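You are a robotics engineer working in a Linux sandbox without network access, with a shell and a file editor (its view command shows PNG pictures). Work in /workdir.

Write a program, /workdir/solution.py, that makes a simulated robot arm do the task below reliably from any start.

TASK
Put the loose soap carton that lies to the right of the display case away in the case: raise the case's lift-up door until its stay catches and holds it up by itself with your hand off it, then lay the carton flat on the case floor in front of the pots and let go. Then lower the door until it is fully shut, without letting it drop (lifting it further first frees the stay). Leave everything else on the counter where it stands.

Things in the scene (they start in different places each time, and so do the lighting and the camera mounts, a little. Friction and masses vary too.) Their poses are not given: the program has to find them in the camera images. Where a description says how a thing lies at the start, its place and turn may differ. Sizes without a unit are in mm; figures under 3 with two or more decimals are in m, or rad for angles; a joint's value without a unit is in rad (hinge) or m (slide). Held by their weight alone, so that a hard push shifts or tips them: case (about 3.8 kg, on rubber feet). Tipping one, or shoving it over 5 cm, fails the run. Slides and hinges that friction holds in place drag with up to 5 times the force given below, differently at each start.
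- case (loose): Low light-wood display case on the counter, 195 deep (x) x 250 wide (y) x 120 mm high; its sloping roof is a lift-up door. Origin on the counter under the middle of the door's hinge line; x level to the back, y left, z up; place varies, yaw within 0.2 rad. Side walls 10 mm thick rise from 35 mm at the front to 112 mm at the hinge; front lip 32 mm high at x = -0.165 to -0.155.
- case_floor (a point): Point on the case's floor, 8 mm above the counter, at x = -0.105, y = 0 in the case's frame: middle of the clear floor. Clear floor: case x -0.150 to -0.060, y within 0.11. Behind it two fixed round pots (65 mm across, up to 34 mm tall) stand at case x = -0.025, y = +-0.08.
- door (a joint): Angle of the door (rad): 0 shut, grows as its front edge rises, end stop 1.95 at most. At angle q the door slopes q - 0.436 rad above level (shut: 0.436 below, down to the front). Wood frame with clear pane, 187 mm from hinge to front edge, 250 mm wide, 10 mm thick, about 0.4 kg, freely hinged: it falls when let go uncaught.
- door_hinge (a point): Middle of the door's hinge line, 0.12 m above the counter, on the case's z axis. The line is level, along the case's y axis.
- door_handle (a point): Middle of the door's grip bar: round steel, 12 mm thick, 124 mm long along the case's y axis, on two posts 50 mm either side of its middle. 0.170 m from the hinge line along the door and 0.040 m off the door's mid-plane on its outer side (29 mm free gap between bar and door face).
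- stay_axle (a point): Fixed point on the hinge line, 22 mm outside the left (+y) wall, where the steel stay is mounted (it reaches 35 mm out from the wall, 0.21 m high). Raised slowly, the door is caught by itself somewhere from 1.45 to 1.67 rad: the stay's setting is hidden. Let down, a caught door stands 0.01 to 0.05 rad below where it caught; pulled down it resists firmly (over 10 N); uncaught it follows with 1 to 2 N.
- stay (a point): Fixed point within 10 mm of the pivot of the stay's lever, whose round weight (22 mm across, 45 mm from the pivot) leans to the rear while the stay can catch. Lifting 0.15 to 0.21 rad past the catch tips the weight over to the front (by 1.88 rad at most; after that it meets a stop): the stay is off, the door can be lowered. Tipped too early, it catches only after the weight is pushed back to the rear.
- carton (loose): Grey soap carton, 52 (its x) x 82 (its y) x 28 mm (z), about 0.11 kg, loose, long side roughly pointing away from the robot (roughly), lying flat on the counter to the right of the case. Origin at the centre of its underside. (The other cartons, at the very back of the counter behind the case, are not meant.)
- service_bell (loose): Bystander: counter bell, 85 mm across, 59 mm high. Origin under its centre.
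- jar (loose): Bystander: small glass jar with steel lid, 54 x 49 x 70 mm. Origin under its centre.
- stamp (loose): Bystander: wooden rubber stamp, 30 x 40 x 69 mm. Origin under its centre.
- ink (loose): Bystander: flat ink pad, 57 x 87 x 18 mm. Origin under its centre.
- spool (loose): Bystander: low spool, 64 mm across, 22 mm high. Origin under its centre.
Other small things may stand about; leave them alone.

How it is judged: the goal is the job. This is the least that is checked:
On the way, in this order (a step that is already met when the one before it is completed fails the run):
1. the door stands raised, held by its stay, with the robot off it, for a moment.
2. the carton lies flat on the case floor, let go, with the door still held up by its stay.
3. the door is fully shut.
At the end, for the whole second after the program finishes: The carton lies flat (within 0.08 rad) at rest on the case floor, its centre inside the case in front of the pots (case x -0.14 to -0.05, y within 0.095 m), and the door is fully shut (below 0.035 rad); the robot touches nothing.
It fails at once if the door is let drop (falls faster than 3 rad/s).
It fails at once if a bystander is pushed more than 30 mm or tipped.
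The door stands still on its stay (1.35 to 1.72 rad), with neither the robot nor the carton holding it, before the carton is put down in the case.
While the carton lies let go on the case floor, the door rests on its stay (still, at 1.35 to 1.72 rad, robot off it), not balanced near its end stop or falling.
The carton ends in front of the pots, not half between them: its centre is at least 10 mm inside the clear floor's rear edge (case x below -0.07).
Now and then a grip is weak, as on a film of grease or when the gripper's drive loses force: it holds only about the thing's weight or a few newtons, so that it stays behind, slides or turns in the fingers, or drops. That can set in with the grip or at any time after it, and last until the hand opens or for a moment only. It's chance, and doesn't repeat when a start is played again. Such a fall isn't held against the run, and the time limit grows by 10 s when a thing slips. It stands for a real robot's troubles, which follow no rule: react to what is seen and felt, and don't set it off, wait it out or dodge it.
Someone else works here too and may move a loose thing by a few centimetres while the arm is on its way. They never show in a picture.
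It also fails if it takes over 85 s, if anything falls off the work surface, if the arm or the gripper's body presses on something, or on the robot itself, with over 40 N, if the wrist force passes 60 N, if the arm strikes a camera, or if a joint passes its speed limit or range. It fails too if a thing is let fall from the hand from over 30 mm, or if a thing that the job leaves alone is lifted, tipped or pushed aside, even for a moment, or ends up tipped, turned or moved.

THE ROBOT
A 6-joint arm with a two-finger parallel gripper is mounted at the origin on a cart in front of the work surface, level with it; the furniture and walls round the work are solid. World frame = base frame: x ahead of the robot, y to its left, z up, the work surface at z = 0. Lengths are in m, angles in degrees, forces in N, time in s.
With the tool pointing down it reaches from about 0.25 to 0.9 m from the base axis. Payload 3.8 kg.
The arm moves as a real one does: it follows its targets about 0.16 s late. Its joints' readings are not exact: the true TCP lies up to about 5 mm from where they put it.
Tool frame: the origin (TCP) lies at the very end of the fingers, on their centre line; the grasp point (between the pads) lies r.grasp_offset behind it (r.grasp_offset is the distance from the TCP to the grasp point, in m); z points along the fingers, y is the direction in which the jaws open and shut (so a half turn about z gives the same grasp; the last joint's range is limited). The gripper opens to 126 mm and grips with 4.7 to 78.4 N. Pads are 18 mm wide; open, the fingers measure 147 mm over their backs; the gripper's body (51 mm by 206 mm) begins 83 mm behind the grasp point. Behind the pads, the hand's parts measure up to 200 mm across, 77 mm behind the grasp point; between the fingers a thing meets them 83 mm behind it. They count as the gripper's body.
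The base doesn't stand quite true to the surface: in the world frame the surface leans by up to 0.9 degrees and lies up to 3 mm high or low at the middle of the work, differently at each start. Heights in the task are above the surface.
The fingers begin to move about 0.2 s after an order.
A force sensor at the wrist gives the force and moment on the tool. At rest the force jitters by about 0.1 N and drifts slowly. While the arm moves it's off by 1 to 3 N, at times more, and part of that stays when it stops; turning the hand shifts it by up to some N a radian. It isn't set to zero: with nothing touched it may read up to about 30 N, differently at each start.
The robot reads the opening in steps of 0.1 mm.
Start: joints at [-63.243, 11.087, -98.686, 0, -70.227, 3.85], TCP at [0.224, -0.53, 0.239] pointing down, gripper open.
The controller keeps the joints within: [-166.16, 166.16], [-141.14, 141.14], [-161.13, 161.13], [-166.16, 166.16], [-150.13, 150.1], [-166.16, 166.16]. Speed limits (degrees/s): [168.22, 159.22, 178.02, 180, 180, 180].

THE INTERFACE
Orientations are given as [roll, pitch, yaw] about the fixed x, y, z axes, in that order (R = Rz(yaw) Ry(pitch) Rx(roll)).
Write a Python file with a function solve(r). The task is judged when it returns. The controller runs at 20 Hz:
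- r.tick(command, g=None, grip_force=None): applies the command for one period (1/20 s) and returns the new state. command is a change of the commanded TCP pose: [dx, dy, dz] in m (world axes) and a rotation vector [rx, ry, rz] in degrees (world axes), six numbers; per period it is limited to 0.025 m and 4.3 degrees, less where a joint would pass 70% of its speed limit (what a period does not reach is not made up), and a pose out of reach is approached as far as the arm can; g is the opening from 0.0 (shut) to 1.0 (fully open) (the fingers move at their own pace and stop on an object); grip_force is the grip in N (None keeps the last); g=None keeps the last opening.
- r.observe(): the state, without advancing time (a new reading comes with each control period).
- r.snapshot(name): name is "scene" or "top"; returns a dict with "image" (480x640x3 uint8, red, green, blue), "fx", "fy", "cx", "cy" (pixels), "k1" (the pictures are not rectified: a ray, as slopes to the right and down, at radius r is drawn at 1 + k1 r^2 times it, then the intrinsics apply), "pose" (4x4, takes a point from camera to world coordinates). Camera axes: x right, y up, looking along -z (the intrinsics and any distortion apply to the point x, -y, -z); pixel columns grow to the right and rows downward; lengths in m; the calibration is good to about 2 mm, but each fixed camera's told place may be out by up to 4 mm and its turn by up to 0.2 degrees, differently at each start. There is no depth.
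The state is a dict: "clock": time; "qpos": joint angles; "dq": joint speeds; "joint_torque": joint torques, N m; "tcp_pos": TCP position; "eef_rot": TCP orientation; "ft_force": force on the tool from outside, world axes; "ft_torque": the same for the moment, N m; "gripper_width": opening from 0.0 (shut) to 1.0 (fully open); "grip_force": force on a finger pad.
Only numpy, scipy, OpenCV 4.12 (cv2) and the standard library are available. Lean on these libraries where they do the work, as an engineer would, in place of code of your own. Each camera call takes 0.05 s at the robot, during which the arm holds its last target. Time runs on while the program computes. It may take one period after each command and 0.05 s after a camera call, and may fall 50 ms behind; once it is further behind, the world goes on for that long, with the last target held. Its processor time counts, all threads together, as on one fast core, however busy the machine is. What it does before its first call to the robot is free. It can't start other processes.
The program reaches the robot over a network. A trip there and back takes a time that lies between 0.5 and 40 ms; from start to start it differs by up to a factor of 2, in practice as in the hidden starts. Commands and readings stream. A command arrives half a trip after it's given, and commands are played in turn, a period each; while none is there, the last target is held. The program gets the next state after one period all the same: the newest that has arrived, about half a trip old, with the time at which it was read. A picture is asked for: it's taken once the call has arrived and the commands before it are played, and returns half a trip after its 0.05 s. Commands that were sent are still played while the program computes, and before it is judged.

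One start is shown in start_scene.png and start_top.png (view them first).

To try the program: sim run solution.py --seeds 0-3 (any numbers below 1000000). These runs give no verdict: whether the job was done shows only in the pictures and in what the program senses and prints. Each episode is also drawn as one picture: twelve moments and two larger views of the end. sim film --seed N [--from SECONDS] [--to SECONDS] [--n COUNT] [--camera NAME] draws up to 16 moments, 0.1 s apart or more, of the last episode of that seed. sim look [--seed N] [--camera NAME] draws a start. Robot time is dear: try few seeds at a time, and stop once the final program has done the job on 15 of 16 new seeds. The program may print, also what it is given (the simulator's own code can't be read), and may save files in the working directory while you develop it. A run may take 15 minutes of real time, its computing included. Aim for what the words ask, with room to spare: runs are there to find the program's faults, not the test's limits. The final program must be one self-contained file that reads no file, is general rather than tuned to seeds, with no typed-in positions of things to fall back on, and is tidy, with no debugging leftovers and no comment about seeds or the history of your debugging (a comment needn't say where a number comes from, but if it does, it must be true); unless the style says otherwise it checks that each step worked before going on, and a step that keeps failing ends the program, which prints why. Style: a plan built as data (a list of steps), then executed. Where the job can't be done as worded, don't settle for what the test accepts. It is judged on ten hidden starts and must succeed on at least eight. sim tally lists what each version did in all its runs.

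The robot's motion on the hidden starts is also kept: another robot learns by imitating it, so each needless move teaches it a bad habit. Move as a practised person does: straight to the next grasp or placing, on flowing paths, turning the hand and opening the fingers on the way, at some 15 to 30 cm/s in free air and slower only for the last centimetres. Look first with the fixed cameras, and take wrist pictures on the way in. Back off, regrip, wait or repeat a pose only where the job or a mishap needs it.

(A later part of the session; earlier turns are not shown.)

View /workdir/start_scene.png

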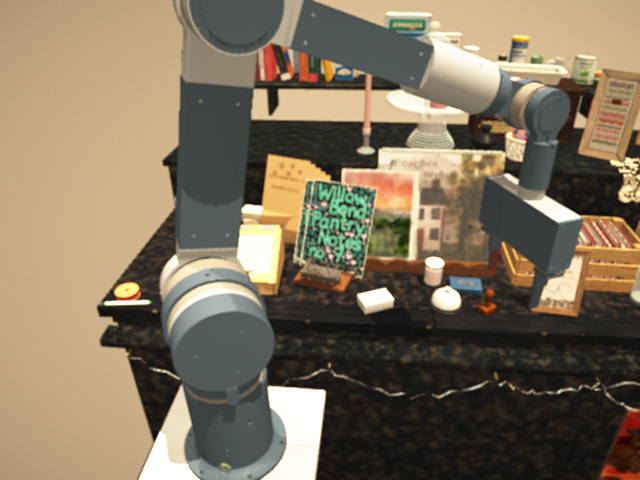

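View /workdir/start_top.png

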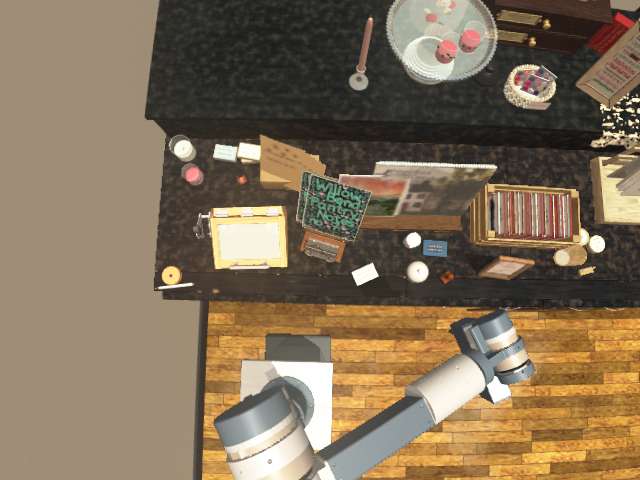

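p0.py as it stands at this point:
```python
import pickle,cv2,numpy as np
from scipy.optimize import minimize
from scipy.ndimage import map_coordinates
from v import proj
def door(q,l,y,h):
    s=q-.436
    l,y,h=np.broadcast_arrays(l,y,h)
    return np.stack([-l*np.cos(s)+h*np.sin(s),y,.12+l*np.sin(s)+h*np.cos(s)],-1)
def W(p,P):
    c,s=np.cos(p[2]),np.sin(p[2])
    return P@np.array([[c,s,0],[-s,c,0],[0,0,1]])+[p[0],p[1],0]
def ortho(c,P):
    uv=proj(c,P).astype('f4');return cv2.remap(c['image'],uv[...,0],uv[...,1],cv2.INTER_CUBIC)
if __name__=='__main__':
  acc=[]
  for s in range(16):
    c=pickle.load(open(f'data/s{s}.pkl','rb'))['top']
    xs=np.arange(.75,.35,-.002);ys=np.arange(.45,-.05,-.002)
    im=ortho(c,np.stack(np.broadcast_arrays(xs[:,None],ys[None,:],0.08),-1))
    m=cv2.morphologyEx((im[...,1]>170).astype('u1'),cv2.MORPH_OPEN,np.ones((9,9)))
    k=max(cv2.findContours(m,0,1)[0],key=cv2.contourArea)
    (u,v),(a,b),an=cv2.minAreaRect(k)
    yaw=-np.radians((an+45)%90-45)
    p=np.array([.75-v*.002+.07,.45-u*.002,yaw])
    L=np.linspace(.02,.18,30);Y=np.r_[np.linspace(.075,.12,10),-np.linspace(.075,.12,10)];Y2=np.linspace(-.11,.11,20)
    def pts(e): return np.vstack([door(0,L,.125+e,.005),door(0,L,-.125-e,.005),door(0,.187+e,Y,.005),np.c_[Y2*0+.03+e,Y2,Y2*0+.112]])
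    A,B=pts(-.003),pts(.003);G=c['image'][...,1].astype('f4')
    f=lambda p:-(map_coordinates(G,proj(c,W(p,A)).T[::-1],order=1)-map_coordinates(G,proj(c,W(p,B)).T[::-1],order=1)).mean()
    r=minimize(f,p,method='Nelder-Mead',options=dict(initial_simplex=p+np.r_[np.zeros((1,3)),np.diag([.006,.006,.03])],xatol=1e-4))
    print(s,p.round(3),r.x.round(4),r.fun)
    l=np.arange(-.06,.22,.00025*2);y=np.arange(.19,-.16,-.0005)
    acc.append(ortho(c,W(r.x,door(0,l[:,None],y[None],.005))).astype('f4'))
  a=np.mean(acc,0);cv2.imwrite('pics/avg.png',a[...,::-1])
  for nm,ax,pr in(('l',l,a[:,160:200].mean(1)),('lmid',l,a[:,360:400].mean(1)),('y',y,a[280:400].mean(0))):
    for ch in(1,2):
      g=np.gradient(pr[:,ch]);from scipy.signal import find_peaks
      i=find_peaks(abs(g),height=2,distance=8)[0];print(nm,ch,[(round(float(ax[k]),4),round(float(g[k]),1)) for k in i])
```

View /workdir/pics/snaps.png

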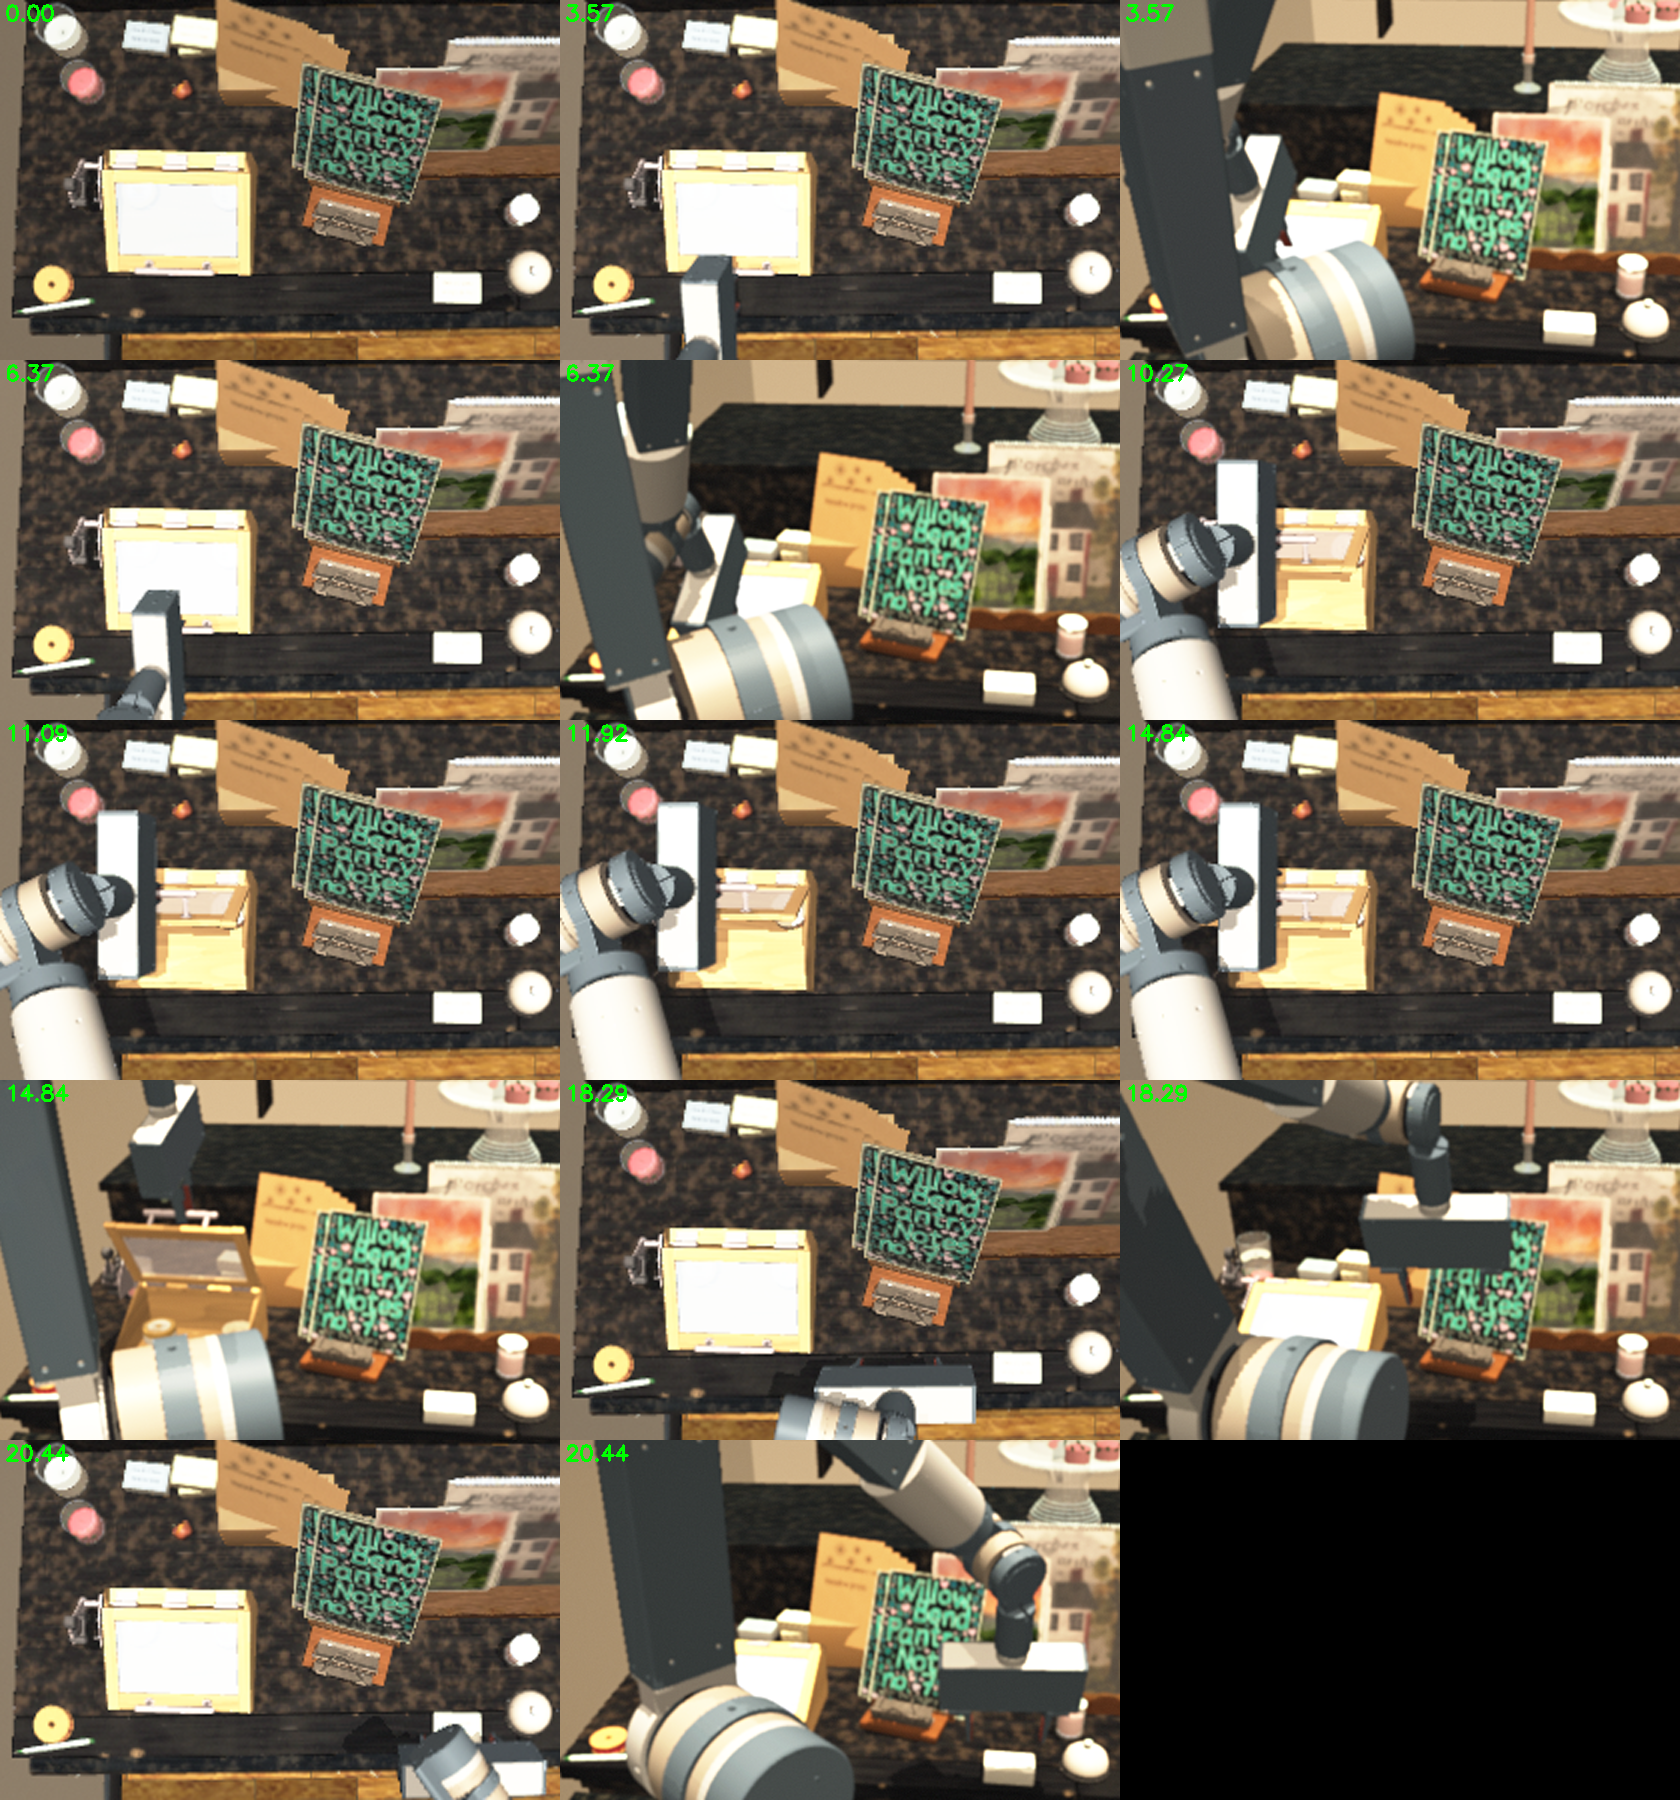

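```bash
cd /workdir; cat > kin.py <<'E'
import numpy as np,pickle
from scipy.spatial.transform import Rotation as Ro
from scipy.optimize import least_squares
AX=np.array([[0,0,1],[0,1,0],[0,-1,0],[0,0,1],[0,-1,0],[0,0,1]],float)
def fk(q,P,ax=AX):
    R=Ro.identity();p=0
    off=[[0,0,0],[P[0],0,P[1]],[0,0,P[2]],[P[3],P[4],P[5]],[0,0,0],[0,P[6],0]]
    for i in range(6):
        p=p+R.apply(off[i]);R=R*Ro.from_rotvec(np.radians(q[...,i,None])*ax[i])
    R=R*Ro.from_euler('z',180,degrees=True)
    return p+R.apply([0,0,P[7]]),R
if __name__=='__main__':
    L,S=pickle.load(open('logs/s5.pkl','rb'))
    q=np.array([l['qpos'] for l in L]);p=np.array([l['tcp_pos'] for l in L]);R=Ro.from_euler('xyz',[l['eef_rot'] for l in L],degrees=True)
    print(np.degrees((fk(q,np.zeros(8))[1]*R.inv()).magnitude()).max())
    r=least_squares(lambda P:(fk(q,P)[0]-p).ravel(),np.ones(8)*.1);print(r.x.round(4),abs(r.fun).max());np.save('kin.npy',r.x)
E
python3 kin.py
cat > solution.py <<'E'
"""Put the soap carton away in the display case: raise the door onto its stay, lay the
carton inside, free the stay and lower the door.

Poses on the counter are (x, y, yaw). Lengths are in m, angles in rad, forces in N.
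"""
from collections import Counter, namedtuple

import cv2
import numpy as np
from scipy.optimize import minimize
from scipy.spatial.transform import Rotation, Slerp

# Robot
DT = 0.05
FULL_OPENING = 0.126
FAST, MEDIUM, SLOW, CREEP = 0.28, 0.16, 0.07, 0.022     # hand speeds, m/s
TURN_RATE = np.radians(72)
BLEND_TICKS = 7                 # corners and changes of speed are spread over this many ticks
LAG_TICKS = 5                   # until the arm has caught up with its target
BUMP_FORCE = 12.0
UP = np.array([0.0, 0.0, 1.0])

# Case and door, in the case's frame
HINGE_Z, SHUT_SLOPE = 0.12, 0.436
HANDLE_ALONG, HANDLE_OFF, BAR = 0.170, 0.040, 0.012
HANDLE_RADIUS = np.hypot(HANDLE_ALONG, HANDLE_OFF)
FLOOR_X, FLOOR_Z = -0.105, 0.008
LOWEST_REST = 1.40              # lowest catch less the largest settling
SETTLING = 0.05
TRIAL_ANGLES = (1.55, 1.67, 1.78)   # closer together than the 0.15 from catch to release
FREE_BEYOND_REST = 0.30         # largest settling plus largest overtravel, and a margin
HIGHEST_LIFT = 1.91

# Grips
CARTON = np.array([0.052, 0.082, 0.028])
CARTON_TILT = np.radians(20)    # the hand leans back to clear the raised door
CARTON_TIP_HEIGHT = 0.012
CARTON_OPENING, CARTON_GRIP = 0.106, 15.0
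HANDLE_DEPTH = 0.017            # from the fingertips to the bar's axis
HANDLE_OPENING, RELEASE_OPENING = 0.044, 0.028
FIRM_GRIP, LIGHT_GRIP = 8.0, 5.0

MAX_SETBACKS = 3
GOOD_MATCH = 0.55
MOVED = 0.006


class Setback(Exception):
    """A step did not work; the plan goes on from the step named `resume` (None: give up)."""

    def __init__(self, reason, resume=None):
        super().__init__(reason)
        self.resume = resume


# ---------------------------------------------------------------- geometry

def to_world(pose, points):
    """Points of an object's frame in the world; poses and points broadcast."""
    pose, points = np.asarray(pose), np.asarray(points)
    c, s = np.cos(pose[..., 2]), np.sin(pose[..., 2])
    x, y, z = points[..., 0], points[..., 1], points[..., 2]
    return np.stack(np.broadcast_arrays(pose[..., 0] + c * x - s * y,
                                        pose[..., 1] + s * x + c * y, z), -1)


def to_local(pose, point):
    return Rotation.from_euler("z", -pose[2]).apply(point - np.array([pose[0], pose[1], 0.0]))


def door_point(angle, along, y, off):
    """A point of the door in the case's frame: `along` from the hinge, `off` its mid-plane."""
    c, s = np.cos(angle - SHUT_SLOPE), np.sin(angle - SHUT_SLOPE)
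    return np.array([off * s - along * c, y, HINGE_Z + along * s + off * c])


def hand_rotation(yaw, tilt, jaws_turn=0.0):
    """Fingers down, leaning back by `tilt` from the heading `yaw`; jaws across it unless turned."""
    return Rotation.from_euler("ZYZX", [0, 0, 0, 0][:0] or "ZYZ", [yaw, -tilt, jaws_turn])


# ---------------------------------------------------------------- vision

Outline = namedtuple("Outline", "points normals")       # normals point from light to dark


def outline(*edges):
    """Sample points on edges given as (start, end, normal, count)."""
    return Outline(np.vstack([np.linspace(a, b, n) for a, b, _, n in edges]),
                   np.vstack([np.tile(normal, (n, 1)) for _, _, normal, n in edges]))


def case_outline(shut):
    def face(along, y):
        return door_point(0.0, along, y, 0.005)

    edges = [((0.028, -0.105, 0.112), (0.028, 0.105, 0.112), (1, 0, 0), 10)]
    for side in (-1, 1):
        y, out = 0.125 * side, (0, side, 0)
        if shut:
            edges += [(face(0.02, y), face(0.175, y), out, 8),
                      (face(0.187, 0.08 * side), face(0.187, 0.115 * side), (-1, 0, 0), 4)]
        else:
            edges += [((-0.155, y, 0.04), (-0.08, y, 0.075), out, 8),
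                      ((-0.165, 0.02 * side, 0.032), (-0.165, 0.11 * side, 0.032), (-1, 0, 0), 5)]
    return outline(*edges, *(pane_edges() if shut else []))


def pane_edges():
    top, bottom, half = 0.029, 0.154, 0.102

    def edge(a, b, normal):
        return door_point(0.0, *a, 0.005), door_point(0.0, *b, 0.005), normal, 6

    return [edge((top, -0.09), (top, 0.09), (1, 0, 0)),
            edge((bottom, -0.09), (bottom, 0.09), (-1, 0, 0)),
            edge((0.04, half), (0.14, half), (0, 1, 0)),
            edge((0.04, -half), (0.14, -half), (0, -1, 0))]


def carton_outline(base=0.0, towards_camera=(0.0, 0.0, 1.0)):
    """The silhouette: the upper edge of each side, or the lower one of a side in plain view."""
    edges = []
    for axis in (0, 1):
        for side in (-1, 1):
            normal, along = side * np.eye(3)[axis], np.eye(3)[1 - axis]
            height = base + (0.0 if normal @ towards_camera > 0.25 else CARTON[2])
            middle, reach = normal * CARTON / 2 + UP * height, along * (CARTON / 2 - 0.005)
            edges.append((middle - reach, middle + reach, normal, 6))
    return outline(*edges)


class Picture:
    """A camera's picture, reduced to its whiteness, in which outlines are fitted."""

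    def __init__(self, shot):
        self.shot = shot
        self.eye = shot["pose"][:3, 3]
        red, green, blue = cv2.split(shot["image"])
        self.whiteness = cv2.min(cv2.min(red, green), blue).astype(np.float32)

    def sample(self, points, image):
        """Values of `image` at a two-dimensional array of world points."""
        shot = self.shot
        p = (points - self.eye).astype(np.float32) @ shot["pose"][:3, :3].astype(np.float32)
        u, v = -p[..., 0] / p[..., 2], p[..., 1] / p[..., 2]
        bend = 1 + np.float32(shot["k1"]) * (u * u + v * v)
        return cv2.remap(image, (shot["fx"] * bend * u + shot["cx"]).astype(np.float32),
                         (shot["fy"] * bend * v + shot["cy"]).astype(np.float32), cv2.INTER_LINEAR)

    def match(self, model, poses, gap=0.004, full_contrast=40.0):
        """How well the outline's edges show at each pose, from -1 to 1."""
        sides = np.vstack([model.points - gap * model.normals, model.points + gap * model.normals])
        points = to_world(np.atleast_2d(poses).astype(np.float32)[:, None], sides.astype(np.float32))
        light, dark = np.hsplit(self.sample(points, self.whiteness), 2)
        return np.tanh((light - dark) / full_contrast).mean(axis=1)

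    def find(self, model, centre, reach, step):
        """The best pose within `reach` of `centre`, or None if the outline is not there."""
        axes = [c + s * np.arange(-round(r / s), round(r / s) + 1)
                for c, r, s in zip(centre, reach, step)]
        grid = np.stack(np.meshgrid(*axes), -1).reshape(-1, 3)
        scores = [self.match(model, part, gap=0.75 * step[0], full_contrast=70.0)
                  for part in np.array_split(grid, len(grid) // 2000 + 1)]
        start = grid[np.argmax(np.concatenate(scores))]
        pose = minimize(lambda p: -self.match(model, p, 0.003, 150.0)[0], start, method="Nelder-Mead",
                        options=dict(initial_simplex=np.vstack([start, start + np.diag(step) / 2]),
                                     xatol=1e-3, fatol=1e-3, maxfev=90)).x
        return pose if self.match(model, pose)[0] > GOOD_MATCH else None
E
python3 - <<'E'
s=open('/workdir/solution.py').read()
s=s.replace('''Rotation.from_euler("ZYZX", [0, 0, 0, 0][:0] or "ZYZ", [yaw, -tilt, jaws_turn])''','''Rotation.from_euler("ZYZ", [yaw, -tilt, jaws_turn]) * Rotation.from_euler("x", np.pi)''')
open('/workdir/solution.py','w').write(s)
E
cat > tv.py <<'E'
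from solution import *
import pickle,time
np.set_printoptions(precision=4,suppress=True,linewidth=200)
for s in range(16):
    d=pickle.load(open(f'data/s{s}.pkl','rb'));P=Picture(d['top']);Q=Picture(d['scene'])
    t=time.time();m=case_outline(True);c=P.find(m,(.65,0,0),(.2,.45,.2),(.012,.012,.1));t1=time.time()
    mc=carton_outline();k=P.find(mc,(c[0]-.17,c[1]-.42,0),(.15,.28,1.5),(.008,.008,.25));t2=time.time()
    v=to_local(k,Q.eye);ms=carton_outline(0,v/np.linalg.norm(v));k2=Q.find(ms,k,(.056,.056,.6),(.007,.007,.2));t3=time.time()
    xs=np.arange(min(k[0],c[0]-.165)-.02,c[0],.003);ys=np.arange(k[1]+.06,c[1]-.17,.003)
    im=P.sample(np.stack(np.broadcast_arrays(xs[:,None],ys[None],0.),-1),d['top']['image']).max(2)
    fr=xs[cv2.morphologyEx((im>140).astype('u1'),cv2.MORPH_OPEN,np.ones((3,3))).any(1).argmax()]
    gaps=[]
    for sd in(1,-1):
        yy=np.arange(.047,.12,.001);im=P.sample(to_world(k,np.stack(np.broadcast_arrays(np.linspace(-.035,.018,12)[:,None],sd*yy[None],.028),-1)),P.whiteness)
        b=(im>110).any(0);b[:4]=0;gaps.append(round((yy[b.argmax()]-.041)*1e3) if b.any() else 99)
    print(s,c,'%.2f %.2f'%(P.match(m,c)[0],P.match(outline(*pane_edges()),c)[0]),k,'%.2f'%P.match(mc,k)[0],k2-k,'%.2f'%Q.match(ms,k2)[0],'%.3f %.3f %.3f'%(t1-t,t2-t1,t3-t2),'%.3f'%fr,gaps)
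L,S=pickle.load(open('logs/s5.pkl','rb'))
for t,n,d in S:
    if n=='top':
        P=Picture(d);g=(.62,.17,-.04)
        print(t,[ (lambda c:(c,None if c is None else P.match(m,c)))(P.find(m,g,(.056,.056,.21),(.008,.008,.07))) for m in(case_outline(True),case_outline(False))],P.match(outline(*pane_edges()),(.625,.17,-.046)))
E
python3 tv.py
```

```text
6.47586630143235e-14
[-0.      0.3096  0.4598 -0.      0.0154  0.5157 -0.054   0.3479] 1.3128387266192476e-12
0 [0.6519 0.1284 0.0224] 0.91 0.95 [ 0.432  -0.3405  0.098 ] 1.00 [-0.0045 -0.0024 -0.0192] 0.99 0.159 0.077 0.012 0.505 [99, 59]
1 [0.6451 0.2194 0.1797] 0.94 0.95 [ 0.4563 -0.26   -0.4235] 1.00 [ 0.006  -0.004   0.0068] 0.99 0.113 0.066 0.009 0.502 [74, 99]
2 [0.6616 0.1435 0.0887] 0.94 0.95 [ 0.4595 -0.2807 -0.2394] 1.00 [-0.0088  0.0026  0.0062] 0.99 0.090 0.067 0.011 0.541 [99, 99]
3 [0.6242 0.1395 0.0366] 0.87 0.85 [ 0.467  -0.3422 -0.1947] 1.00 [-0.0015  0.0033  0.014 ] 0.99 0.101 0.076 0.011 0.505 [99, 45]
4 [0.6662 0.1963 0.0781] 0.94 0.93 [ 0.4914 -0.3143  0.5655] 1.00 [ 0.0115 -0.0008  0.017 ] 0.96 0.141 0.076 0.011 0.498 [99, 72]
5 [ 0.6248  0.1699 -0.047 ] 0.96 0.95 [ 0.4197 -0.3024 -0.0289] 1.00 [ 0.0025  0.0007 -0.0072] 0.98 0.141 0.075 0.010 0.502 [99, 51]
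6 [ 0.6488  0.1302 -0.0543] 0.95 0.92 [ 0.5236 -0.3256  0.4859] 1.00 [ 0.0092  0.002  -0.0237] 0.98 0.074 0.073 0.010 0.506 [99, 49]
7 [0.6253 0.179  0.0674] 0.96 0.93 [ 0.5138 -0.2714  0.3512] 1.00 [-0.0058 -0.0019 -0.0272] 0.94 0.096 0.073 0.011 0.506 [99, 99]
8 [ 0.6269  0.1333 -0.0048] 0.92 0.94 [ 0.4382 -0.2915 -0.248 ] 1.00 [ 0.0111 -0.      0.0188] 0.99 0.124 0.084 0.011 0.502 [99, 62]
9 [0.671  0.1491 0.1093] 0.87 0.93 [ 0.4559 -0.216   0.6717] 1.00 [-0.0007  0.0005  0.0065] 0.98 0.116 0.093 0.012 0.514 [99, 99]
10 [0.626  0.2202 0.1344] 0.89 0.93 [ 0.5211 -0.3404 -0.4852] 1.00 [ 0.0054 -0.0013 -0.0018] 0.98 0.120 0.090 0.013 0.504 [99, 46]
11 [0.629  0.1975 0.0206] 0.91 0.96 [ 0.4855 -0.2968  0.1306] 1.00 [-0.0024  0.0015 -0.0127] 0.99 0.111 0.090 0.012 0.519 [99, 99]
12 [ 0.6218  0.1902 -0.0649] 0.93 0.95 [ 0.4961 -0.3178  0.533 ] 1.00 [ 0.0087 -0.0059  0.0144] 0.95 0.082 0.085 0.012 0.506 [99, 57]
13 [ 0.6478  0.1473 -0.2013] 0.90 0.94 [ 0.5289 -0.3103  0.1992] 1.00 [ 0.0017 -0.0003 -0.0152] 0.98 0.100 0.092 0.011 0.505 [99, 53]
14 [ 0.6334  0.218  -0.0869] 0.90 0.96 [ 0.4741 -0.3035 -0.1636] 1.00 [ 0.0062 -0.0008 -0.0037] 0.98 0.106 0.091 0.012 0.502 [99, 73]
15 [ 0.6235  0.1453 -0.1328] 0.91 0.94 [ 0.4381 -0.1896 -0.0311] 1.00 [-0.003  -0.0066 -0.0173] 0.99 0.117 0.087 0.012 0.520 [99, 99]
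0 [(array([ 0.6249,  0.1697, -0.0485]), array([0.9578], dtype=float32)), (array([ 0.6205,  0.1759, -0.0219]), array([0.868], dtype=float32))] [0.9505]
3.5667 [(array([ 0.6249,  0.1698, -0.0481]), array([0.9237], dtype=float32)), (array([ 0.6244,  0.1734, -0.051 ]), array([0.7789], dtype=float32))] [0.9035]
6.3667 [(array([ 0.6286,  0.1697, -0.0504]), array([0.8844], dtype=float32)), (array([ 0.6272,  0.1733, -0.0509]), array([0.7449], dtype=float32))] [0.6933]
10.2667 [(None, None), (array([ 0.6276,  0.187 , -0.0255]), array([0.8386], dtype=float32))] [0.0411]
11.0917 [(None, None), (array([ 0.6283,  0.186 , -0.0329]), array([0.8244], dtype=float32))] [0.0655]
11.9167 [(None, None), (array([ 0.6271,  0.1868, -0.0186]), array([0.7798], dtype=float32))] [0.1166]
14.8417 [(None, None), (array([ 0.6272,  0.1861, -0.0188]), array([0.7723], dtype=float32))] [0.0396]
18.2917 [(array([ 0.6283,  0.1697, -0.0475]), array([0.9481], dtype=float32)), (array([ 0.6242,  0.1761, -0.0182]), array([0.8238], dtype=float32))] [0.8814]
20.4417 [(array([ 0.6284,  0.1697, -0.0482]), array([0.9405], dtype=float32)), (array([ 0.625 ,  0.1757, -0.0217]), array([0.8081], dtype=float32))] [0.8517]
```

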